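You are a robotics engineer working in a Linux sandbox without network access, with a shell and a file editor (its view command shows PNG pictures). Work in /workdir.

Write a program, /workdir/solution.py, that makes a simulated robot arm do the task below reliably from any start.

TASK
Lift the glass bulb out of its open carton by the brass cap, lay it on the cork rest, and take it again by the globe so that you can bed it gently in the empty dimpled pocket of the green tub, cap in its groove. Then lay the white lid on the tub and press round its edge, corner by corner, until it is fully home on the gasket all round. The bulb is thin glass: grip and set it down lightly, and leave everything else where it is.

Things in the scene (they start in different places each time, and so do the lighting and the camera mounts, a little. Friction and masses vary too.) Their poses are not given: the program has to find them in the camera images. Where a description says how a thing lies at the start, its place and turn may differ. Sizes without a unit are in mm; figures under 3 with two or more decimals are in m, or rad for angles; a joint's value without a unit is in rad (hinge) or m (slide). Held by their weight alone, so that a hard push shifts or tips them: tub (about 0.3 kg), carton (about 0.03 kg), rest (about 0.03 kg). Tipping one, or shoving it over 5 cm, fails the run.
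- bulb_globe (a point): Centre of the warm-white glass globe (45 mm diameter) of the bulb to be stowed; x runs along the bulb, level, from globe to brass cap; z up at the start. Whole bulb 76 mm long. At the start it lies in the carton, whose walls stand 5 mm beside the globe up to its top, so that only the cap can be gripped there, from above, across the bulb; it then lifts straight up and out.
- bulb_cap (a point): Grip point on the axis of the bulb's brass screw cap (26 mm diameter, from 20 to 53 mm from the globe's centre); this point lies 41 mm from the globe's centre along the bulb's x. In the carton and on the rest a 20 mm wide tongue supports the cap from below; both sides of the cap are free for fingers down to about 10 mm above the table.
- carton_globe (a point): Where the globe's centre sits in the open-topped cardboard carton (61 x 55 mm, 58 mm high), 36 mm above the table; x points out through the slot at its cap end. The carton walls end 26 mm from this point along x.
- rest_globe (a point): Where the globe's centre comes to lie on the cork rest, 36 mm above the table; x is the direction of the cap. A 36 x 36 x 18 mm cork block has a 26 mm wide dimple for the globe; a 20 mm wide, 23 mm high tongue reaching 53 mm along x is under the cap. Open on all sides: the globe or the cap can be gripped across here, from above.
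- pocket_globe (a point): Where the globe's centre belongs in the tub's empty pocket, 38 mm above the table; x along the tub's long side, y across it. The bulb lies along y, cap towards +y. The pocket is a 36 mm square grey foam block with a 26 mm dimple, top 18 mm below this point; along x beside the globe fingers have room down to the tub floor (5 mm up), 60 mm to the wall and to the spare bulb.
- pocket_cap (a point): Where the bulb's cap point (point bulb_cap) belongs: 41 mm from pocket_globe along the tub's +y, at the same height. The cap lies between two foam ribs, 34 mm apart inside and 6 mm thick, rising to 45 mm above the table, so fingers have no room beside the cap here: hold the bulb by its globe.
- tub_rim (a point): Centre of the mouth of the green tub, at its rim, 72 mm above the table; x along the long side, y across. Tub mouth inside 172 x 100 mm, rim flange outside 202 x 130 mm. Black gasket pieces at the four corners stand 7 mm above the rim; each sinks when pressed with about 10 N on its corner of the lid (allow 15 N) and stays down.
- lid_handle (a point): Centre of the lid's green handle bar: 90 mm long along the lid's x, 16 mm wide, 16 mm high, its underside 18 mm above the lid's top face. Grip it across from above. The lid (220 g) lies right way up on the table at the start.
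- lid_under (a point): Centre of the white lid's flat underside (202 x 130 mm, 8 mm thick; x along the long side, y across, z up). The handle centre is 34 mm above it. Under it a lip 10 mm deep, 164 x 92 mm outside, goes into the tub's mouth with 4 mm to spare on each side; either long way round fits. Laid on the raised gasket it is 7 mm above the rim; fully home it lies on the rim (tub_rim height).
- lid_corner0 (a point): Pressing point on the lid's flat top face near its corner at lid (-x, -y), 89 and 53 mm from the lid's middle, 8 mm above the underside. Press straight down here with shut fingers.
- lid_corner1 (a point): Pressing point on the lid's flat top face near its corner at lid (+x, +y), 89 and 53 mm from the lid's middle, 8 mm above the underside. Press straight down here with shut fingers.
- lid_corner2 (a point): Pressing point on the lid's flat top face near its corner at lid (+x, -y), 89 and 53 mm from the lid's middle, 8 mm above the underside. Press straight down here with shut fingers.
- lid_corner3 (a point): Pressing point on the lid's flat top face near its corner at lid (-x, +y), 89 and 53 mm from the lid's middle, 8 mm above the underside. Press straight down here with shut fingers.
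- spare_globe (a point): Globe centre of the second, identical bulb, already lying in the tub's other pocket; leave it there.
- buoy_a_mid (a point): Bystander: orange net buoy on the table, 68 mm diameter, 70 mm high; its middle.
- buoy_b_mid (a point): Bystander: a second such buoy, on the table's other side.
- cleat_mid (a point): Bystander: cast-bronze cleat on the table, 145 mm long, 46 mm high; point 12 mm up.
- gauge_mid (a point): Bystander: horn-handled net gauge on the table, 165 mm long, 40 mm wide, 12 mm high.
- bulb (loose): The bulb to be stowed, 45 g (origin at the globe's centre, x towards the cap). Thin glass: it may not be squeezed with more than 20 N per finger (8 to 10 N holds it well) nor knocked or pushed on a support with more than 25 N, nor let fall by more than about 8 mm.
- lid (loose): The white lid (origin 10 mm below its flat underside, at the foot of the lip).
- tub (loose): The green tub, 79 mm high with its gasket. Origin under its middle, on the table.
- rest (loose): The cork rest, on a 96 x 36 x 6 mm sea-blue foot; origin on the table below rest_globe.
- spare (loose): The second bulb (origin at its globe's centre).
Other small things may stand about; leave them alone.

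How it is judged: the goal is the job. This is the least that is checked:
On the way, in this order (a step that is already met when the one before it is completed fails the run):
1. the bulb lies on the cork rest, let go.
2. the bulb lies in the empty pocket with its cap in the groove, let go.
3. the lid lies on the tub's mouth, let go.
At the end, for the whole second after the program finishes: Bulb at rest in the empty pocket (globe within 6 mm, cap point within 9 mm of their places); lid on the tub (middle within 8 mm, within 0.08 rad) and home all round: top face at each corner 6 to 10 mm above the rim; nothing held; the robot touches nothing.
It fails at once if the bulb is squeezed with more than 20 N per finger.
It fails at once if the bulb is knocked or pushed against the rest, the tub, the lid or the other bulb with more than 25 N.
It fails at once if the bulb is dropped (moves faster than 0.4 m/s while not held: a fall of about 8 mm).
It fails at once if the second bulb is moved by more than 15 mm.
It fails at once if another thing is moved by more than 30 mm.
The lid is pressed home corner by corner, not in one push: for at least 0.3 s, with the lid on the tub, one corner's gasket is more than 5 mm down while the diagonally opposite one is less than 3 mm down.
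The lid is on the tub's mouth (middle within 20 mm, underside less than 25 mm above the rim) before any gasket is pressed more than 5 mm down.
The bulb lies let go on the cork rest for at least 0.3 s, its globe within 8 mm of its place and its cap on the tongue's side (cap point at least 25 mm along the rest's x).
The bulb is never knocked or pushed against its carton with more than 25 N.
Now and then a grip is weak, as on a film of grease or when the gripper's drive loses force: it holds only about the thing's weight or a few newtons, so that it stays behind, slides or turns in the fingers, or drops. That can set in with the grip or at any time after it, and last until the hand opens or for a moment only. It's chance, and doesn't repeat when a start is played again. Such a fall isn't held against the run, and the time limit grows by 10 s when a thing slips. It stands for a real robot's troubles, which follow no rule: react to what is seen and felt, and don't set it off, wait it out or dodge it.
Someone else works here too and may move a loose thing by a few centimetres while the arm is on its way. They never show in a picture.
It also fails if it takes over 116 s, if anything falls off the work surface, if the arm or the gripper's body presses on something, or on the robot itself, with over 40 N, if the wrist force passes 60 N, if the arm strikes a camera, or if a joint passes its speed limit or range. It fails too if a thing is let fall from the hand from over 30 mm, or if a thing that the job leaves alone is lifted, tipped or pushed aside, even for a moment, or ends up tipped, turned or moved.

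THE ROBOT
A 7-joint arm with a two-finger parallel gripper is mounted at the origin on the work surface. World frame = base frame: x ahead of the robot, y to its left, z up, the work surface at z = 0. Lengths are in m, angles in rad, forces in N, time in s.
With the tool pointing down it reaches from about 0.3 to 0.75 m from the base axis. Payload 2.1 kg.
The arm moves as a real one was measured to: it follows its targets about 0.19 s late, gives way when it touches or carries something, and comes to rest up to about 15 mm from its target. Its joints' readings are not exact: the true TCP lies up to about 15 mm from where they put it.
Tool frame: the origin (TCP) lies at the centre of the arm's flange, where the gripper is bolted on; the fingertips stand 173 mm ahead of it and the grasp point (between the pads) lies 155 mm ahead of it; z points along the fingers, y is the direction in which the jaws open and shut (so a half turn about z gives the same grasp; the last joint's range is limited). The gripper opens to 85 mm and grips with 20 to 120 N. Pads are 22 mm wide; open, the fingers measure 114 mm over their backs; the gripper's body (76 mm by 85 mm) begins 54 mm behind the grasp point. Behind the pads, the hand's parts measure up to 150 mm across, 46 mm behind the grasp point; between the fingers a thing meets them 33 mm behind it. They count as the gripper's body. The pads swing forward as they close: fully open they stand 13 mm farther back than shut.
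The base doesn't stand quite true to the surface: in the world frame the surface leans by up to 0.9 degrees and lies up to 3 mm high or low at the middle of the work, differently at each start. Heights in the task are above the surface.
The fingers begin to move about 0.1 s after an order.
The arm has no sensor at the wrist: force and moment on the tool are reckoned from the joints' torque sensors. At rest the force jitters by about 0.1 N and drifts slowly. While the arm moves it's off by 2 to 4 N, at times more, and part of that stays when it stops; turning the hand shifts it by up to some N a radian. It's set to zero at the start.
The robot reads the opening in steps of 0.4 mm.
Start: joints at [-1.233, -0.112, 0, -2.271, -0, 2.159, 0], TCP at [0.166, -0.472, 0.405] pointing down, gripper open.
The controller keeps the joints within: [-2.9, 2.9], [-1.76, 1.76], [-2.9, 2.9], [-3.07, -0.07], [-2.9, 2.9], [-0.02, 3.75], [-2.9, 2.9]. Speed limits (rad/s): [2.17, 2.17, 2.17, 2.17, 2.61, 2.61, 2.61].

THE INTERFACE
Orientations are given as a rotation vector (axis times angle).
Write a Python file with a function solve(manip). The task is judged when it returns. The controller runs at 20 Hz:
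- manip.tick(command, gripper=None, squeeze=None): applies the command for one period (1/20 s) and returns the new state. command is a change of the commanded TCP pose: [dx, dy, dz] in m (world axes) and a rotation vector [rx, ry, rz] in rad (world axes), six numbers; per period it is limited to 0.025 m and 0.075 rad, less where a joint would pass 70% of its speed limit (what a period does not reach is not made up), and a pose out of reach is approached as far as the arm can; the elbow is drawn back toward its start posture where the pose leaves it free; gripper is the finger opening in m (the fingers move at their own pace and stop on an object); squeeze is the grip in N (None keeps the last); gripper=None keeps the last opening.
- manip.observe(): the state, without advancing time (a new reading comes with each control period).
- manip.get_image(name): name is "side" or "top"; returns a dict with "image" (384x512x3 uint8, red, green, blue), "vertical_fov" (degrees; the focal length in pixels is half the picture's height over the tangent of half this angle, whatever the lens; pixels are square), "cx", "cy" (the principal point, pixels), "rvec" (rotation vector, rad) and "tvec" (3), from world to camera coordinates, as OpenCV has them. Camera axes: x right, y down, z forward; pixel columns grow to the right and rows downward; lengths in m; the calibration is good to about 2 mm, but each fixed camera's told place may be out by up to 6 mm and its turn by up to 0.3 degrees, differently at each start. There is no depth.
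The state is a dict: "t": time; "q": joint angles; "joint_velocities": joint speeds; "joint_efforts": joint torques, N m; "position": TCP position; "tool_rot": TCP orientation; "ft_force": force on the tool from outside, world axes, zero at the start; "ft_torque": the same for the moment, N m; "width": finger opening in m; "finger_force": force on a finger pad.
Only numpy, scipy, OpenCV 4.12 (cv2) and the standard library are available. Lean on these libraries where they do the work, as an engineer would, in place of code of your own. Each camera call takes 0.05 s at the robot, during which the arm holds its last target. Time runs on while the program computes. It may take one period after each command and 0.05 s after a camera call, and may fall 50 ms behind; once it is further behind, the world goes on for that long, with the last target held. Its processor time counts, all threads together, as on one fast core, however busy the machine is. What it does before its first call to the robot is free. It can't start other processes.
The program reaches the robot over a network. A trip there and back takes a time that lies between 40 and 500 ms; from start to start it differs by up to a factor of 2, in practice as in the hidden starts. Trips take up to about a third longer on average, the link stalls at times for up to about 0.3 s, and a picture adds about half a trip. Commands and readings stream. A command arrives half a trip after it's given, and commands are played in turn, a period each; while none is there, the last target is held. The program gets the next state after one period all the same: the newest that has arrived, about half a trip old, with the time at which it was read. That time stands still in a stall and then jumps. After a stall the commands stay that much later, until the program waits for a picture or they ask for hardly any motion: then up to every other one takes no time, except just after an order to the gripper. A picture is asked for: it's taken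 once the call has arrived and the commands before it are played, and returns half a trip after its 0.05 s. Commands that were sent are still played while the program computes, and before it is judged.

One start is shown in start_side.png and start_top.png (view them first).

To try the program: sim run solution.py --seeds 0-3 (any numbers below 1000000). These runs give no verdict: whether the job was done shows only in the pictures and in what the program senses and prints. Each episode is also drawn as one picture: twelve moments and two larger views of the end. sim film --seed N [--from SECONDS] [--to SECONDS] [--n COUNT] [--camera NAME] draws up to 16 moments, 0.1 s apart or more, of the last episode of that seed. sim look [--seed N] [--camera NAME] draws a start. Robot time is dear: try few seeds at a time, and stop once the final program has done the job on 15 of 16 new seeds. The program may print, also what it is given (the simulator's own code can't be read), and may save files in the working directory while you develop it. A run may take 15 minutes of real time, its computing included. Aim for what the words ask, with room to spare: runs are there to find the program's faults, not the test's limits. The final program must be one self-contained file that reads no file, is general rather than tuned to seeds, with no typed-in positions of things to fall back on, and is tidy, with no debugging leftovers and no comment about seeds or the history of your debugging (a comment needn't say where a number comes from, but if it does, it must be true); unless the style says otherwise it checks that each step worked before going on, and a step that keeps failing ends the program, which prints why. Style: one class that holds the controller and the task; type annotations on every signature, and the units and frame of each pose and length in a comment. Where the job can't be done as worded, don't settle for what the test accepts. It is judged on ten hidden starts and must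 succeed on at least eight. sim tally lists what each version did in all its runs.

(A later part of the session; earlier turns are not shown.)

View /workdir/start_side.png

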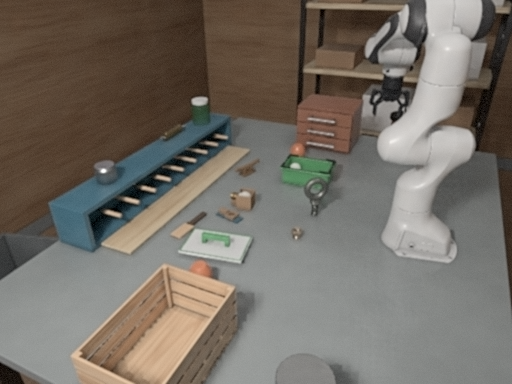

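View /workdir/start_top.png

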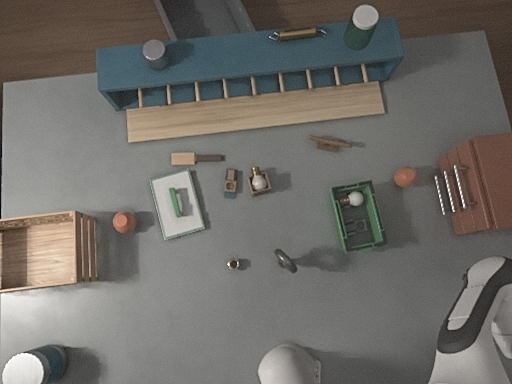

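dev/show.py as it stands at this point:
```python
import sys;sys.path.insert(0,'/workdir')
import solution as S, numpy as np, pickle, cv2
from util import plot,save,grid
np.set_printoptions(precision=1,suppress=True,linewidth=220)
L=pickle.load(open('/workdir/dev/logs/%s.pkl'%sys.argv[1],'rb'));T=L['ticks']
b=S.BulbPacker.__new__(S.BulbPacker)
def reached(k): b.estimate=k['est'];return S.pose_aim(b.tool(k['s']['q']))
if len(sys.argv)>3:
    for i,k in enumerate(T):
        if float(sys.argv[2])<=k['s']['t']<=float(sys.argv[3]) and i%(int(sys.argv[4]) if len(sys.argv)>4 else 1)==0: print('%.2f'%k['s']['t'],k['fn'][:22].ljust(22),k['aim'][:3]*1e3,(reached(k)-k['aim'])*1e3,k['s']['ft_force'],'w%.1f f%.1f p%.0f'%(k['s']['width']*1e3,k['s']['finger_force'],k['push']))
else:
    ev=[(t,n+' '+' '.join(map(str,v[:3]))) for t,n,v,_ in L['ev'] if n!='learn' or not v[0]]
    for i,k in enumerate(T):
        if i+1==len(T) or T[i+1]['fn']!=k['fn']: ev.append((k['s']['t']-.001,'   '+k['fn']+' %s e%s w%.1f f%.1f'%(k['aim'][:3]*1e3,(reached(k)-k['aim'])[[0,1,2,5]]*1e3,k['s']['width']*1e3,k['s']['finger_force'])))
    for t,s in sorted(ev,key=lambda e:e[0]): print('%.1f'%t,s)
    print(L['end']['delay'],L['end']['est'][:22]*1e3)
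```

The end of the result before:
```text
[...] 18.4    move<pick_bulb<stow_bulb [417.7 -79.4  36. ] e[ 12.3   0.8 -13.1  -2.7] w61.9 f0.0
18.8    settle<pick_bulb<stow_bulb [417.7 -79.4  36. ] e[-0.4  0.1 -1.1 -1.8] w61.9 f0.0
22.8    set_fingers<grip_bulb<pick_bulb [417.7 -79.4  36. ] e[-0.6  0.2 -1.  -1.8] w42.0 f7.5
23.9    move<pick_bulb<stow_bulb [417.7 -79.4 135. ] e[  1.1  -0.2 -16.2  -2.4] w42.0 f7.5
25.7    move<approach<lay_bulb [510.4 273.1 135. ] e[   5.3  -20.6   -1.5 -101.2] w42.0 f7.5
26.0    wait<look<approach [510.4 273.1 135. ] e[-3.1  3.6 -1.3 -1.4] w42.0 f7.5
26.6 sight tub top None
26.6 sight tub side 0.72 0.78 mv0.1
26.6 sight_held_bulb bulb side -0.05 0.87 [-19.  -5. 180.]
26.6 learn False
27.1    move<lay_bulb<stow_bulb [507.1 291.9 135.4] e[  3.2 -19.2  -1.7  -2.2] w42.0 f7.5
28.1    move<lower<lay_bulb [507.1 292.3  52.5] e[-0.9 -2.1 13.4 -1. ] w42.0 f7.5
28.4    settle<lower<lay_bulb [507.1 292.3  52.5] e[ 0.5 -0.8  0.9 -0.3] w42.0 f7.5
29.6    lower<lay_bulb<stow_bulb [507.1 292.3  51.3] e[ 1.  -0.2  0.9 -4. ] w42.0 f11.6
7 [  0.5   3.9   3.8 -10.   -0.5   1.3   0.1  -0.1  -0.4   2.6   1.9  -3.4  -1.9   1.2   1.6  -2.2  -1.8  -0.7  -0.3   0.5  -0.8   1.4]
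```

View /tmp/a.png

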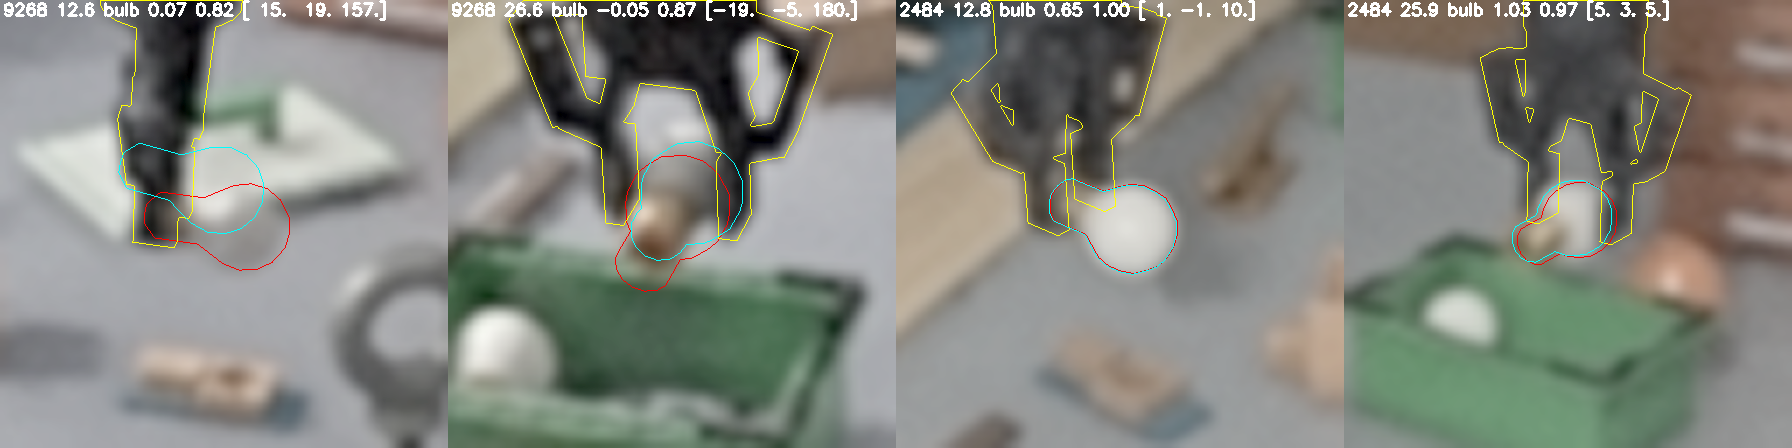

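```bash
cd /workdir/dev; export OMP_NUM_THREADS=1; cp logs/9268.pkl logs/s1_a.pkl; cp logs/2484.pkl logs/s0_a.pkl; python show.py 2484 | cut -c1-150 | sed -n 20,90p; python show.py 2484 17.5 22 3 | cut -c1-150;  python show.py 2484 43.5 53.5 2 | cut -c1-150
```

```text
11.1    move<pick_bulb<stow_bulb [552.8  10.  110. ] e[  0.8   0.2 -14.3  -2.2] w25.3 f15.6
12.0    move<approach<lay_bulb [645.9  68.5 110. ] e[-20.5 -13.4   3.8  99.9] w25.3 f15.6
12.2    wait<look<approach [645.9  68.5 110. ] e[-0.8  1.7 -1.1  1.6] w25.3 f15.5
12.8 sight rest top None
12.8 sight rest side 0.63 0.98 mv0.4
12.8 sight_held_bulb bulb side 0.65 1.00 [ 1. -1. 10.]
13.2    move<lay_bulb<stow_bulb [645.7  68.6 109.9] e[-0.8  0.7 -2.9 -0.4] w25.3 f15.5
14.0    move<lower<lay_bulb [645.7  68.6  50.4] e[-1.3  0.1 12.7 -1.4] w25.3 f15.5
15.4    settle<lower<lay_bulb [645.7  68.6  50.4] e[ 1.   0.2 -0.2 -1.7] w25.3 f15.5
17.2    lower<lay_bulb<stow_bulb [645.7  68.6  35.1] e[-0.  -0.1  0.9 -2. ] w25.3 f15.9
17.8    let_go<lay_bulb<stow_bulb [645.7  68.6  35.1] e[-0.6 -0.2  2.6 -2. ] w61.2 f0.0
18.0    wait<stow_bulb<run [645.7  68.6  35.1] e[-0.6 -0.2  2.6 -2. ] w61.9 f0.0
18.7    move<pick_bulb<stow_bulb [603.4  79.7  36. ] e[14.1 -3.5 -2.9  2.3] w61.9 f0.0
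19.9    settle<pick_bulb<stow_bulb [603.4  79.7  36. ] e[0.3 1.  0.3 3.8] w61.9 f0.0
21.8    set_fingers<grip_bulb<pick_bulb [603.4  79.7  36. ] e[ 0.4 -0.5  0.4  1.2] w44.1 f12.0
22.9    move<pick_bulb<stow_bulb [603.4  79.7 135. ] e[  0.8  -0.1 -12.    2. ] w44.1 f12.0
25.0    move<approach<lay_bulb [ 530.  -305.2  135. ] e[  7.3  15.5  -0.7 -83.6] w44.1 f12.0
25.3    wait<look<approach [ 530.  -305.2  135. ] e[-2.7 -2.2 -0.7 -5.3] w44.1 f12.0
25.9 sight tub top None
25.9 sight tub side 0.85 0.96 mv0.2
25.9 sight_held_bulb bulb side 1.03 0.97 [5. 3. 5.]
26.3    move<lay_bulb<stow_bulb [ 530.2 -304.7  135.3] e[ 0.8  1.7 -0.7 -0.1] w44.1 f12.0
27.3    move<lower<lay_bulb [ 530.2 -304.7   51.1] e[-2.4  1.1 15.4  4.4] w44.1 f12.0
27.8    settle<lower<lay_bulb [ 530.2 -304.7   51.1] e[-1.  -0.  -0.1  3.9] w44.1 f12.0
29.6    lower<lay_bulb<stow_bulb [ 530.2 -304.7   38.2] e[ 1.  -0.6  0.9  4.5] w44.1 f12.2
30.1    let_go<lay_bulb<stow_bulb [ 530.2 -304.7   38.2] e[ 0.4 -0.2  1.7  4.6] w54.5 f0.0
31.1    move<stow_bulb<run [ 530.2 -304.7  140. ] e[  1.5  -1.  -43.5   4.7] w55.9 f0.0
34.6    move<approach<pick_lid [437.7 282.  119. ] e[ 24.9 -30.   -0.7 196.4] w49.8 f0.0
34.8    wait<look<approach [437.7 282.  119. ] e[ 1.9 -3.1 -1.8 16.1] w49.8 f0.0
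35.6 sight lid top 0.18 0.96 mv0.2
36.9    move<pick_lid<run [437.8 281.7  39. ] e[-0.7 -2.5  7.9 -0.4] w49.8 f0.0
37.2    settle<pick_lid<run [437.8 281.7  39. ] e[ 0.6 -0.9 -1.5  0.1] w49.8 f0.0
37.8    set_fingers<grip_lid<pick_lid [437.8 281.7  39. ] e[ 2.5  0.4 -0.2  0.2] w15.0 f49.8
38.7    move<pick_lid<run [437.8 281.7 140. ] e[  0.3  -0.  -15.   -3.4] w15.0 f49.1
41.3    move<approach<lay_lid [ 559.1 -294.9  140. ] e[  1.2  16.6  -0.2 -42.9] w15.0 f49.2
41.5    wait<look<approach [ 559.1 -294.9  140. ] e[-4.7 -0.5 -0.7 -0.7] w15.0 f49.2
42.0 sight tub top None
42.0 sight tub side 0.59 0.94 mv0.2
42.0 sight lid top None
42.0 sight lid side 0.92 0.97 mv0.8
42.5    move<lay_lid<run [ 557.9 -294.7  139.5] e[-1.1  4.3 -0.9  1.8] w15.0 f49.2
42.9    move<lower<lay_lid [ 557.9 -294.7  123.4] e[-1.4  3.5 13.3  0.9] w15.0 f49.2
43.6    settle<lower<lay_lid [ 557.9 -294.7  123.4] e[-0.2  0.9 -0.5  2.3] w15.0 f49.2
45.5    lower<lay_lid<run [ 557.9 -294.7  109.4] e[-0.1  0.5  1.   1.9] w15.0 f49.8
46.0    let_go<lay_lid<run [ 557.9 -294.7  109.4] e[ 1.  -0.2  3.6  1.4] w39.9 f0.0
46.6    move<lay_lid<run [ 557.9 -294.7  150. ] e[  1.7  -0.8 -28.9   2.7] w39.9 f0.0
47.9    move<press_corner<press_lid [ 462.6 -327.1  105. ] e[-0.2 -1.6 34.6  0.8] w0.0 f0.0
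48.7    press_corner<press_lid<run [ 462.6 -327.1   91. ] e[-1.6  1.   5.2  2.9] w-0.0 f5.1
49.3    wait<press_corner<press_lid [ 462.6 -327.1   91. ] e[-2.   0.9  0.2  2.3] w-0.0 f8.9
49.5    press_corner<press_lid<run [ 462.6 -327.1   91. ] e[-2.   0.9  0.2  2.2] w-0.0 f8.9
51.2    move<press_corner<press_lid [ 634.6 -364.3  105. ] e[1.7 2.9 6.9 3.5] w0.0 f0.0
52.0    press_corner<press_lid<run [ 634.6 -364.3   91. ] e[1.4 2.8 7.1 3.6] w-0.0 f4.6
52.7    wait<press_corner<press_lid [ 634.6 -364.3   91. ] e[1.3 2.4 0.9 3.1] w-0.0 f10.3
52.9    press_corner<press_lid<run [ 634.6 -364.3   91. ] e[1.3 2.4 0.9 3.1] w-0.0 f10.2
54.3    move<press_corner<press_lid [ 656.6 -262.7  105. ] e[4.3 5.9 5.7 5.4] w0.0 f0.0
55.1    press_corner<press_lid<run [ 656.6 -262.7   91. ] e[-0.1  0.8  6.4 -3.9] w-0.0 f4.7
55.7    wait<press_corner<press_lid [ 656.6 -262.7   91. ] e[ 0.2  0.9  0.3 -3.8] w-0.0 f9.4
55.9    press_corner<press_lid<run [ 656.6 -262.7   91. ] e[ 0.2  0.9  0.3 -3.8] w-0.0 f9.4
57.6    move<press_corner<press_lid [ 484.6 -225.5  105. ] e[-0.5 -3.   9.4 -1.2] w0.0 f0.0
58.4    press_corner<press_lid<run [ 484.6 -225.5   91. ] e[-2.  -2.1  4.7 -2.7] w0.0 f3.9
59.1    wait<press_corner<press_lid [ 484.6 -225.5   91. ] e[-2.  -1.8 -1.  -2.8] w-0.0 f8.7
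59.3    press_corner<press_lid<run [ 484.6 -225.5   91. ] e[-2.  -1.8 -1.  -2.8] w-0.0 f8.7
60.7    move<press_corner<press_lid [ 462.6 -327.1  105. ] e[-1.6 -5.2  8.1 -2.7] w0.0 f0.0
61.5    press_corner<press_lid<run [ 462.6 -327.1   91. ] e[-2.7 -0.3 -0.9  3.6] w0.0 f6.6
62.1    wait<press_corner<press_lid [ 462.6 -327.1   91. ] e[-2.8 -0.3 -1.1  3.5] w0.0 f8.7
62.3    press_corner<press_lid<run [ 462.6 -327.1   91. ] e[-2.8 -0.3 -1.1  3.5] w0.0 f8.7
64.0    move<press_corner<press_lid [ 634.6 -364.3  105. ] e[2.  2.9 3.4 3.9] w0.0 f0.0
64.8    press_corner<press_lid<run [ 634.6 -364.3   91. ] e[1.4 2.9 0.1 3.7] w-0.0 f4.6
65.5    wait<press_corner<press_lid [ 634.6 -364.3   91. ] e[ 1.2  3.  -0.3  3.3] w-0.0 f9.5
65.6    press_corner<press_lid<run [ 634.6 -364.3   91. ] e[ 1.2  2.9 -0.3  3.3] w-0.0 f9.5
67.1    move<press_corner<press_lid [ 656.6 -262.7  105. ] e[6.  3.5 3.8 7.3] w0.0 f0.0
17.57 let_go<lay_bulb<stow_b [645.7  68.6  35.1] [-0.2 -0.1  2.9  1.6 -0.9 -2. ] [-9.4 -2.5 -2.4] w32.4 f0.0 p0
17.73 let_go<lay_bulb<stow_b [645.7  68.6  35.1] [-0.6 -0.2  2.6  1.3 -0.1 -2. ] [-9.5 -2.4 -2.3] w55.9 f0.0 p0
17.87 wait<stow_bulb<run     [645.7  68.6  35.1] [-0.6 -0.2  2.6  1.3 -0.1 -2. ] [-9.4 -2.7 -2. ] w61.9 f0.0 p0
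18.02 move<pick_bulb<stow_bu [645.6  68.6  35.1] [-0.5 -0.2  2.6  1.3 -0.1 -2. ] [-9.4 -2.4 -2.3] w61.9 f0.0 p0
18.17 move<pick_bulb<stow_bu [641.2  69.9  35.2] [ 3.9 -1.4  2.5  1.3 -0.1 -2. ] [-9.1 -2.3 -2.1] w61.9 f0.0 p0
18.32 move<pick_bulb<stow_bu [627.5  73.6  35.5] [17.5 -5.2  2.   1.2  0.2 -2. ] [-9.  -2.9 -1.8] w61.9 f0.0 p0
18.47 move<pick_bulb<stow_bu [611.6  77.7  35.8] [29.7 -9.1  0.1  0.5  1.7 -1.5] [-7.  -3.4 -0.9] w61.9 f0.0 p0
18.62 move<pick_bulb<stow_bu [604.   79.5  36. ] [24.5 -7.4 -2.2  0.1  1.6  0.4] [-7.7 -2.8 -1.2] w61.9 f0.0 p0
18.77 settle<pick_bulb<stow_ [603.4  79.7  36. ] [ 8.5 -1.4 -2.9 -0.1  0.7  3.2] [-8.4 -1.6 -1.9] w61.9 f0.0 p0
18.93 settle<pick_bulb<stow_ [603.4  79.7  36. ] [ 0.5  1.3 -1.7 -0.3  0.4  4.4] [-7.  -2.8 -1.6] w61.9 f0.0 p0
19.07 settle<pick_bulb<stow_ [603.4  79.7  36. ] [ 0.1  1.4 -0.2  0.1 -0.8  4.3] [-6.7 -3.3 -2. ] w61.9 f0.0 p0
19.22 settle<pick_bulb<stow_ [603.4  79.7  36. ] [ 0.4  1.4  0.4  0.5 -1.8  4.3] [-6.8 -2.5 -2.1] w61.9 f0.0 p0
19.38 settle<pick_bulb<stow_ [603.4  79.7  36. ] [ 0.4  1.4  0.4  0.5 -1.8  4.3] [-7.1 -2.9 -2.3] w61.9 f0.0 p0
19.52 settle<pick_bulb<stow_ [603.4  79.7  36. ] [ 0.4  1.4  0.4  0.4 -1.7  4.3] [-7.  -2.7 -2. ] w61.9 f0.0 p0
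19.68 settle<pick_bulb<stow_ [603.4  79.7  36. ] [ 0.3  1.4  0.3  0.4 -1.6  4.3] [-6.9 -2.7 -2. ] w61.9 f0.0 p0
19.82 settle<pick_bulb<stow_ [603.4  79.7  36. ] [ 0.3  1.3  0.3  0.4 -1.6  4.2] [-6.9 -2.7 -1.8] w61.9 f0.0 p0
19.97 set_fingers<grip_bulb< [603.4  79.7  36. ] [ 0.3  0.9  0.3  0.4 -1.5  3.5] [-6.9 -2.4 -1.6] w61.9 f0.0 p0
20.12 set_fingers<grip_bulb< [603.4  79.7  36. ] [ 0.4  0.2  0.3  0.4 -1.5  2.4] [-7.1 -1.7 -1.4] w61.9 f0.0 p0
20.27 set_fingers<grip_bulb< [603.4  79.7  36. ] [ 0.4 -0.4  0.3  0.4 -1.5  1.5] [-7.  -1.8 -1.7] w53.8 f0.0 p0
20.42 set_fingers<grip_bulb< [603.4  79.7  36. ] [ 0.4 -0.5  0.3  0.3 -1.4  1.2] [-7.1 -2.  -1.4] w45.9 f0.1 p0
20.57 set_fingers<grip_bulb< [603.4  79.7  36. ] [ 0.4 -0.5  0.2  0.3 -1.4  1.2] [-7.  -1.9 -1.6] w45.9 f0.1 p0
20.72 set_fingers<grip_bulb< [603.4  79.7  36. ] [ 0.4 -0.5  0.2  0.3 -1.4  1.2] [-6.9 -1.8 -1.5] w45.9 f0.1 p0
20.87 set_fingers<grip_bulb< [603.4  79.7  36. ] [ 0.4 -0.5  0.2  0.3 -1.4  1.2] [-7.  -1.9 -1.5] w45.6 f0.1 p0
21.02 set_fingers<grip_bulb< [603.4  79.7  36. ] [ 0.4 -0.5  0.2  0.3 -1.4  1.2] [-7.  -1.8 -1.5] w45.6 f0.1 p0
21.17 set_fingers<grip_bulb< [603.4  79.7  36. ] [ 0.4 -0.5  0.2  0.3 -1.4  1.2] [-7.1 -1.9 -1.4] w45.6 f0.1 p0
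21.32 set_fingers<grip_bulb< [603.4  79.7  36. ] [ 0.4 -0.5  0.3  0.3 -1.4  1.2] [-7.1 -1.6 -1.7] w44.9 f0.7 p0
21.47 set_fingers<grip_bulb< [603.4  79.7  36. ] [ 0.4 -0.5  0.3  0.3 -1.4  1.2] [-7.1 -1.8 -1.5] w44.9 f0.7 p0
21.62 set_fingers<grip_bulb< [603.4  79.7  36. ] [ 0.4 -0.5  0.3  0.3 -1.4  1.2] [-7.1 -1.7 -1.4] w44.9 f0.7 p0
21.77 set_fingers<grip_bulb< [603.4  79.7  36. ] [ 0.5 -0.5  0.4  0.4 -1.6  1.2] [-6.9 -1.4 -1.4] w44.1 f12.0 p0
21.92 move<pick_bulb<stow_bu [603.4  79.7  36.6] [ 0.4 -0.5 -0.2  0.4 -1.6  1.2] [-7.  -1.5 -1.2] w44.1 f12.0 p0
43.58 settle<lower<lay_lid   [ 557.9 -294.7  123.4] [-0.2  0.9 -0.5  3.2  1.4  2.3] [-9.  -0.9 -3.1] w15.0 f49.2 p0
43.67 lower<lay_lid<run      [ 557.9 -294.7  122.7] [0.  0.7 0.5 3.  0.7 2.4] [-9.  -0.8 -3. ] w15.0 f49.2 p0
43.77 lower<lay_lid<run      [ 557.9 -294.7  121.3] [0.2 0.6 2.  2.9 0.5 2.6] [-9.2 -0.7 -3.1] w15.0 f49.2 p0
43.88 lower<lay_lid<run      [ 557.9 -294.7  119.9] [0.2 0.6 3.4 2.9 0.5 2.6] [-9.2 -0.8 -3.1] w15.0 f49.2 p0
43.88 lower<lay_lid<run      [ 557.9 -294.7  118.5] [0.2 0.6 4.8 2.9 0.5 2.6] [-9.2 -0.8 -3.1] w15.0 f49.2 p0
44.08 lower<lay_lid<run      [ 557.9 -294.7  117.1] [-0.4  0.6  4.3  3.7  2.9  2.3] [-8.8 -1.9 -2.6] w15.0 f49.2 p0
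44.17 lower<lay_lid<run      [ 557.9 -294.7  115.7] [-0.5  0.5  4.6  3.9  3.6  2.2] [-8.5 -1.5 -2.5] w15.0 f49.2 p0
44.28 lower<lay_lid<run      [ 557.9 -294.7  114.3] [-0.5  0.4  5.1  3.9  3.7  2.2] [-8.6 -1.7 -2.5] w15.0 f49.2 p0
44.38 lower<lay_lid<run      [ 557.9 -294.7  112.9] [-0.4  0.4  5.4  3.8  3.5  2.2] [-9.2 -2.1 -2.7] w15.0 f49.2 p0
44.48 lower<lay_lid<run      [ 557.9 -294.7  111.5] [-0.3  0.4  5.7  3.8  3.4  2.2] [-9.  -1.7 -2.7] w15.0 f49.2 p0
44.58 lower<lay_lid<run      [ 557.9 -294.7  110.1] [-0.3  0.3  5.7  3.8  3.5  2.2] [-9.  -1.8 -2.5] w15.0 f49.2 p0
44.67 lower<lay_lid<run      [ 557.9 -294.7  108.7] [-0.3  0.3  5.6  3.8  3.5  2.2] [-9.2 -1.8 -2.2] w15.0 f49.2 p0
44.77 lower<lay_lid<run      [ 557.9 -294.7  107.3] [-0.3  0.3  5.5  3.8  3.6  2.2] [-9.4 -1.9 -2.4] w15.0 f49.2 p0
44.88 lower<lay_lid<run      [ 557.9 -294.7  105.9] [-0.3  0.3  5.5  3.8  3.6  2.2] [-8.9 -2.3 -2.2] w15.0 f49.2 p0
44.98 lower<lay_lid<run      [ 557.9 -294.7  104.5] [-0.1  0.4  6.2  3.3  3.4  2.1] [-9.1 -1.8 -0.9] w15.0 f49.4 p0
45.08 lower<lay_lid<run      [ 557.9 -294.7  103.1] [-0.1  0.4  7.5  2.7  3.5  1.9] [-9.  -1.9 -0.5] w15.0 f49.4 p0
45.17 lower<lay_lid<run      [ 557.9 -294.7  101.7] [-0.1  0.4  8.9  2.5  3.3  1.9] [-9.4 -2.   0.3] w15.0 f49.5 p0
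45.27 lower<lay_lid<run      [ 557.9 -294.7  100.3] [-0.1  0.4 10.1  2.3  3.2  1.9] [-9.6 -1.8  1. ] w15.0 f49.6 p0
45.35 lower<lay_lid<run      [ 557.9 -294.7  102.9] [-0.1  0.5  7.5  2.   3.1  1.9] [-10.   -1.5   2.2] w15.0 f49.8 p0
45.48 lower<lay_lid<run      [ 557.9 -294.7  109.4] [-0.1  0.5  1.   2.   3.1  1.9] [-10.5  -1.3   3.1] w15.0 f49.8 p0
45.58 let_go<lay_lid<run     [ 557.9 -294.7  109.4] [-0.1  0.5  0.9  2.   3.1  1.9] [-10.6  -1.1   4.2] w15.0 f50.0 p0
45.67 let_go<lay_lid<run     [ 557.9 -294.7  109.4] [-0.1  0.5  1.1  1.9  2.8  1.9] [-10.   -1.5   1.5] w15.0 f49.7 p0
45.78 let_go<lay_lid<run     [ 557.9 -294.7  109.4] [0.2 0.1 2.4 1.4 1.1 1.6] [-9.1 -2.1 -3.2] w15.0 f49.1 p0
45.88 let_go<lay_lid<run     [ 557.9 -294.7  109.4] [0.1 0.2 2.7 2.1 1.6 1.5] [-9.2 -1.8 -1.2] w21.0 f0.0 p0
45.98 let_go<lay_lid<run     [ 557.9 -294.7  109.4] [ 0.6 -0.   3.2  2.3  0.3  1.4] [-9.1 -1.7 -1.6] w36.0 f0.0 p0
46.08 move<lay_lid<run       [ 557.9 -294.7  109.5] [ 1.3 -0.3  3.7  2.2 -1.3  1.5] [-9.3 -1.9 -1.4] w39.9 f0.0 p0
46.17 move<lay_lid<run       [ 557.9 -294.7  113.9] [ 1.5 -0.4 -0.3  2.2 -1.9  1.7] [-9.3 -1.9 -1.4] w39.9 f0.0 p0
46.28 move<lay_lid<run       [ 557.9 -294.7  125.9] [  1.5  -0.4 -12.3   2.3  -1.9   1.9] [-9.3 -1.8 -1.4] w39.9 f0.0 p0
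46.38 move<lay_lid<run       [ 557.9 -294.7  140.4] [  1.5  -0.4 -26.8   2.3  -2.    2.2] [-9.4 -2.  -1.5] w39.9 f0.0 p0
46.48 move<lay_lid<run       [ 557.9 -294.7  148.6] [  1.7  -0.6 -34.1   1.9  -2.7   2.4] [-9.4 -1.9 -2.9] w39.9 f0.0 p0
46.58 move<lay_lid<run       [ 557.9 -294.7  150. ] [  1.7  -0.8 -28.9   1.5  -2.5   2.7] [-7.6 -2.4 -3. ] w39.9 f0.0 p0
46.67 move<press_corner<pres [ 556.3 -295.4  150. ] [  3.4  -0.1 -16.4   1.8  -1.4   2.8] [-8.4 -2.5 -2.4] w39.9 f0.0 p0
46.78 move<press_corner<pres [ 545.7 -299.9  150. ] [14.1  4.4 -0.6  2.5 -1.7  2.5] [-7.4 -2.4 -0.5] w39.9 f0.0 p0
46.88 move<press_corner<pres [ 523.8 -308.5  150. ] [35.9 13.1  6.9  2.4 -3.5  2.2] [-7.2 -1.7 -0.4] w39.9 f0.0 p0
46.98 move<press_corner<pres [ 496.6 -317.7  150. ] [62.9 22.1  8.   2.  -3.8  2.2] [-6.6 -1.5 -1.1] w34.2 f0.0 p0
47.08 move<press_corner<pres [ 474.8 -324.1  150. ] [80.  26.5  6.   2.2 -1.1 -0.8] [-5.   0.  -0.3] w19.2 f0.0 p0
47.17 move<press_corner<pres [ 464.2 -326.7  150. ] [75.7 22.5  3.1  3.2  0.3 -3.6] [-5.4 -0.   0.8] w4.3 f0.0 p0
47.27 move<press_corner<pres [ 462.6 -327.1  150. ] [52.3 11.5  0.9  3.3  0.5 -5.3] [-7.8  0.2  0.4] w0.0 f0.0 p0
47.38 move<press_corner<pres [ 462.6 -327.1  148.8] [22.6 -0.5  0.9  2.3 -0.5 -7. ] [-8.8 -2.4 -0.3] w0.0 f0.0 p0
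47.48 move<press_corner<pres [ 462.6 -327.1  141.3] [ 4.  -6.   8.5  2.3 -1.8 -7.6] [-9.5 -3.7 -1.4] w0.0 f0.0 p0
47.58 move<press_corner<pres [ 462.6 -327.1  127.5] [-2.  -6.  23.1  2.6 -2.7 -6.9] [-8.2 -3.1 -1.8] w0.0 f0.0 p0
47.68 move<press_corner<pres [ 462.6 -327.1  113.7] [-1.5 -3.9 37.5  3.1 -3.4 -3.6] [-7.8 -3.6 -0.5] w0.0 f0.0 p0
47.77 move<press_corner<pres [ 462.6 -327.1  106.2] [-0.7 -2.4 42.6  3.5 -3.4 -0.8] [-9.  -3.5  0.4] w0.0 f0.0 p0
47.88 move<press_corner<pres [ 462.6 -327.1  105. ] [-0.2 -1.6 34.6  2.6 -4.7  0.8] [-7.6 -2.   2.5] w0.0 f0.0 p0
47.98 press_corner<press_lid [ 462.6 -327.1  103.2] [-0.1 -0.9 21.4  1.7 -5.6  1.4] [-6.8 -1.4 -0.2] w0.0 f0.0 p0
48.08 press_corner<press_lid [ 462.6 -327.1  101.5] [-0.3 -0.   9.2  1.5 -4.3  2.5] [-7.2 -2.4 -1.2] w0.0 f0.0 p0
48.17 press_corner<press_lid [ 462.6 -327.1   99.8] [-0.5  0.4  4.1  2.1 -1.9  3. ] [-8.7 -2.9 -1. ] w0.0 f0.0 p2
48.27 press_corner<press_lid [ 462.6 -327.1   98. ] [-0.7  0.6  4.8  2.5 -0.7  3. ] [-9.2 -3.   0.3] w0.0 f0.0 p5
48.38 press_corner<press_lid [ 462.6 -327.1   96.2] [-0.6  0.5  6.5  2.3 -1.1  3. ] [-9.1 -2.9  0.5] w0.0 f0.0 p8
48.48 press_corner<press_lid [ 462.6 -327.1   94.5] [-0.5  0.4  7.7  2.1 -1.4  3. ] [-8.7 -3.   0.9] w0.0 f0.0 p10
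48.58 press_corner<press_lid [ 462.6 -327.1   92.8] [-1.1  0.7  6.9  2.9  0.8  3. ] [-8.8 -3.5  1.2] w0.0 f0.0 p13
48.68 press_corner<press_lid [ 462.6 -327.1   91. ] [-1.6  1.   5.2  3.2  2.4  2.9] [-10.4  -0.7   9.6] w-0.0 f5.1 p16
48.78 wait<press_corner<pres [ 462.6 -327.1   91. ] [-1.7  1.   5.1  3.3  2.6  2.8] [-9.7 -1.4 11.1] w-0.0 f5.5 p16
48.88 wait<press_corner<pres [ 462.6 -327.1   91. ] [-1.8  1.1  4.7  3.2  2.4  2.7] [-9.5 -1.5 13.2] w0.0 f6.4 p16
48.98 wait<press_corner<pres [ 462.6 -327.1   91. ] [-1.9  1.1  2.9  2.8  2.1  2.6] [-9.6 -2.2 15.3] w0.0 f7.4 p16
49.08 wait<press_corner<pres [ 462.6 -327.1   91. ] [-2.   0.9  0.8  2.6  2.   2.4] [-9.6 -2.4 15.8] w-0.0 f7.6 p16
49.17 wait<press_corner<pres [ 462.6 -327.1   91. ] [-2.   0.9  0.2  2.6  2.1  2.3] [-11.   -1.4  19.1] w-0.0 f9.2 p16
49.27 wait<press_corner<pres [ 462.6 -327.1   91. ] [-2.   0.9  0.2  2.6  2.1  2.3] [-11.   -1.6  18.9] w-0.0 f9.0 p16
49.38 press_corner<press_lid [ 462.6 -327.1   91. ] [-2.   0.9  0.2  2.6  2.2  2.3] [-10.9  -1.6  18.9] w-0.0 f8.9 p12
49.48 press_corner<press_lid [ 462.6 -327.1   91. ] [-2.   0.9  0.2  2.6  2.1  2.2] [-10.9  -1.6  18.7] w-0.0 f8.9 p4
49.58 move<press_corner<pres [ 462.6 -327.1   91.2] [-2.   0.9 -0.   2.6  2.1  2.2] [-10.9  -1.5  18.7] w-0.0 f8.9 p0
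49.67 move<press_corner<pres [ 462.6 -327.1   96.6] [-2.   0.8 -5.4  2.5  2.1  2.1] [-10.5  -1.4  18.3] w-0.0 f8.8 p0
49.78 move<press_corner<pres [ 462.6 -327.1  107.4] [ -1.8   0.7 -15.7   2.2   1.1   2.1] [-10.7  -1.4   9.8] w-0.0 f4.5 p0
49.88 move<press_corner<pres [ 462.6 -327.1  112.8] [ -1.6   0.6 -20.6   1.8   0.2   2.2] [-10.4  -1.8   3.7] w-0.0 f1.5 p0
49.98 move<press_corner<pres [ 462.7 -327.2  113. ] [ -1.4   0.6 -19.6   1.4  -0.5   2.5] [-10.1  -2.1   0.4] w-0.0 f0.6 p0
50.08 move<press_corner<pres [ 466.4 -328.3  113. ] [ -4.3   1.9 -11.4   2.1   0.2   2.8] [-7.6 -1.7 -2. ] w0.0 f0.0 p0
50.17 move<press_corner<pres [ 479.  -332.1  113. ] [-15.    5.5  -1.8   2.4  -1.3   2.8] [-8.  -2.1 -1.7] w0.0 f0.0 p0
50.27 move<press_corner<pres [ 501.8 -338.5  113. ] [-36.5  11.7   3.2   2.   -3.7   2.8] [-8.4 -1.7 -1.1] w0.0 f0.0 p0
50.38 move<press_corner<pres [ 531.5 -345.9  113. ] [-64.9  19.    3.5   1.4  -4.9   3. ] [-9.4 -1.3 -1.5] w0.0 f0.0 p0
50.48 move<press_corner<pres [ 562.8 -352.7  113. ] [-90.2  24.3   3.5  -0.   -6.2   3.8] [-11.4  -1.3  -1.4] w0.0 f0.0 p0
50.58 move<press_corner<pres [ 593.3 -358.3  113. ] [-104.4   25.9    4.5   -0.5   -7.7    4.4] [-10.8  -1.   -1.9] w0.0 f0.0 p0
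50.67 move<press_corner<pres [ 617.2 -362.   113. ] [-102.4   22.8    6.5    0.2   -9.3    4.3] [-9.7 -1.  -0.5] w0.0 f0.0 p0
50.73 move<press_corner<pres [ 630.5 -363.8  113. ] [-97.9  20.2   7.5   1.   -9.8   4.1] [-9.7 -2.5 -0.8] w0.0 f0.0 p0
50.88 move<press_corner<pres [ 634.5 -364.3  113. ] [-54.7  10.9   8.5   2.9  -9.7   3.5] [-9.8 -1.4 -1.3] w0.0 f0.0 p0
50.98 move<press_corner<pres [ 634.6 -364.3  112.8] [-29.2   6.8   7.6   4.2  -7.8   3.3] [-8.  -3.3 -0.6] w0.0 f0.0 p0
51.08 move<press_corner<pres [ 634.6 -364.3  109. ] [-8.2  4.2  8.3  4.8 -5.4  3.4] [-8.7 -3.2 -0.4] w0.0 f0.0 p0
51.18 move<press_corner<pres [ 634.6 -364.3  105.2] [ 0.4  3.2  8.2  5.1 -2.8  3.5] [-9.9 -2.8 -0.4] w0.0 f0.0 p0
51.27 press_corner<press_lid [ 634.6 -364.3  104.1] [ 1.8  2.8  6.3  5.2 -1.1  3.5] [-9.8 -2.1 -0.2] w0.0 f0.0 p0
51.38 press_corner<press_lid [ 634.6 -364.3  102.4] [1.5 2.9 6.2 5.4 0.5 3.6] [-9.3 -1.6 -0.1] w0.0 f0.0 p0
51.48 press_corner<press_lid [ 634.6 -364.3  100.6] [ 1.9  2.6  4.4  4.8 -1.4  3.5] [-9.1 -1.  -0.2] w0.0 f0.0 p1
51.58 press_corner<press_lid [ 634.6 -364.3   98.9] [ 1.8  2.6  3.1  4.5 -2.   3.5] [-8.4 -1.  -0. ] w0.0 f0.0 p3
51.67 press_corner<press_lid [ 634.6 -364.3   97.1] [ 1.6  2.7  3.3  4.7 -1.4  3.5] [-8.2 -1.6  0.4] w0.0 f0.0 p6
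51.77 press_corner<press_lid [ 634.6 -364.3   95.4] [ 1.5  2.8  3.6  4.7 -1.3  3.5] [-7.8 -2.2  0.2] w0.0 f0.0 p9
51.88 press_corner<press_lid [ 634.6 -364.3   93.6] [ 1.5  2.7  4.7  4.5 -1.4  3.5] [-8.7 -1.3  5.4] w-0.0 f2.8 p12
51.98 press_corner<press_lid [ 634.6 -364.3   91.9] [ 1.4  2.8  6.3  4.6 -1.2  3.6] [-8.7 -1.6  7.4] w-0.0 f3.7 p15
52.08 wait<press_corner<pres [ 634.6 -364.3   91. ] [ 1.4  2.8  6.9  4.6 -1.2  3.6] [-8.9 -1.7  9.9] w-0.0 f4.9 p16
52.17 wait<press_corner<pres [ 634.6 -364.3   91. ] [ 1.3  2.8  5.6  4.4 -1.7  3.5] [-8.9 -2.6 11.2] w-0.0 f5.8 p16
52.28 wait<press_corner<pres [ 634.6 -364.3   91. ] [ 1.2  2.6  2.5  4.  -2.1  3.3] [-8.4 -3.4 12.6] w-0.0 f7.0 p16
52.38 wait<press_corner<pres [ 634.6 -364.3   91. ] [ 1.3  2.4  0.8  3.7 -2.7  3.1] [-11.8  -1.4  18.4] w-0.0 f9.6 p16
52.48 wait<press_corner<pres [ 634.6 -364.3   91. ] [ 1.3  2.4  0.9  3.7 -2.7  3.1] [-11.6  -1.7  19. ] w-0.0 f10.2 p16
52.58 wait<press_corner<pres [ 634.6 -364.3   91. ] [ 1.3  2.4  0.9  3.7 -2.7  3.1] [-11.6  -1.5  19.1] w-0.0 f10.2 p16
52.68 wait<press_corner<pres [ 634.6 -364.3   91. ] [ 1.3  2.4  0.9  3.7 -2.7  3.1] [-11.5  -1.7  19. ] w-0.0 f10.3 p16
52.77 press_corner<press_lid [ 634.6 -364.3   91. ] [ 1.3  2.4  0.9  3.7 -2.7  3.1] [-11.4  -1.6  19. ] w-0.0 f10.2 p8
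52.88 press_corner<press_lid [ 634.6 -364.3   91. ] [ 1.3  2.4  0.9  3.7 -2.7  3.1] [-11.6  -1.6  19.1] w-0.0 f10.2 p0
52.98 move<press_corner<pres [ 634.6 -364.3   92.8] [ 1.3  2.4 -0.8  3.6 -2.9  3.1] [-11.3  -1.9  16. ] w-0.0 f8.7 p0
53.08 move<press_corner<pres [ 634.6 -364.3  102. ] [ 1.5  2.3 -9.5  3.4 -3.6  3.1] [-10.1  -2.3   7.3] w-0.0 f4.5 p0
53.17 move<press_corner<pres [ 634.6 -364.3  111.2] [  1.5   2.2 -18.4   3.2  -3.9   3.1] [-9.5 -2.3  3.7] w-0.0 f2.6 p0
53.27 move<press_corner<pres [ 634.6 -364.3  113. ] [  1.6   2.2 -18.7   3.1  -4.4   3.1] [-7.8 -2.7 -2.8] w-0.0 f0.0 p0
53.38 move<press_corner<pres [ 635.1 -362.6  113. ] [  1.2   0.4 -12.9   3.4  -3.4   3.2] [-8.7 -1.8 -3.8] w0.0 f0.0 p0
53.48 move<press_corner<pres [ 638.3 -351.4  113. ] [ -1.8 -11.   -5.5   3.9  -2.2   3.1] [-9.5 -1.3 -0.8] w0.0 f0.0 p0
```

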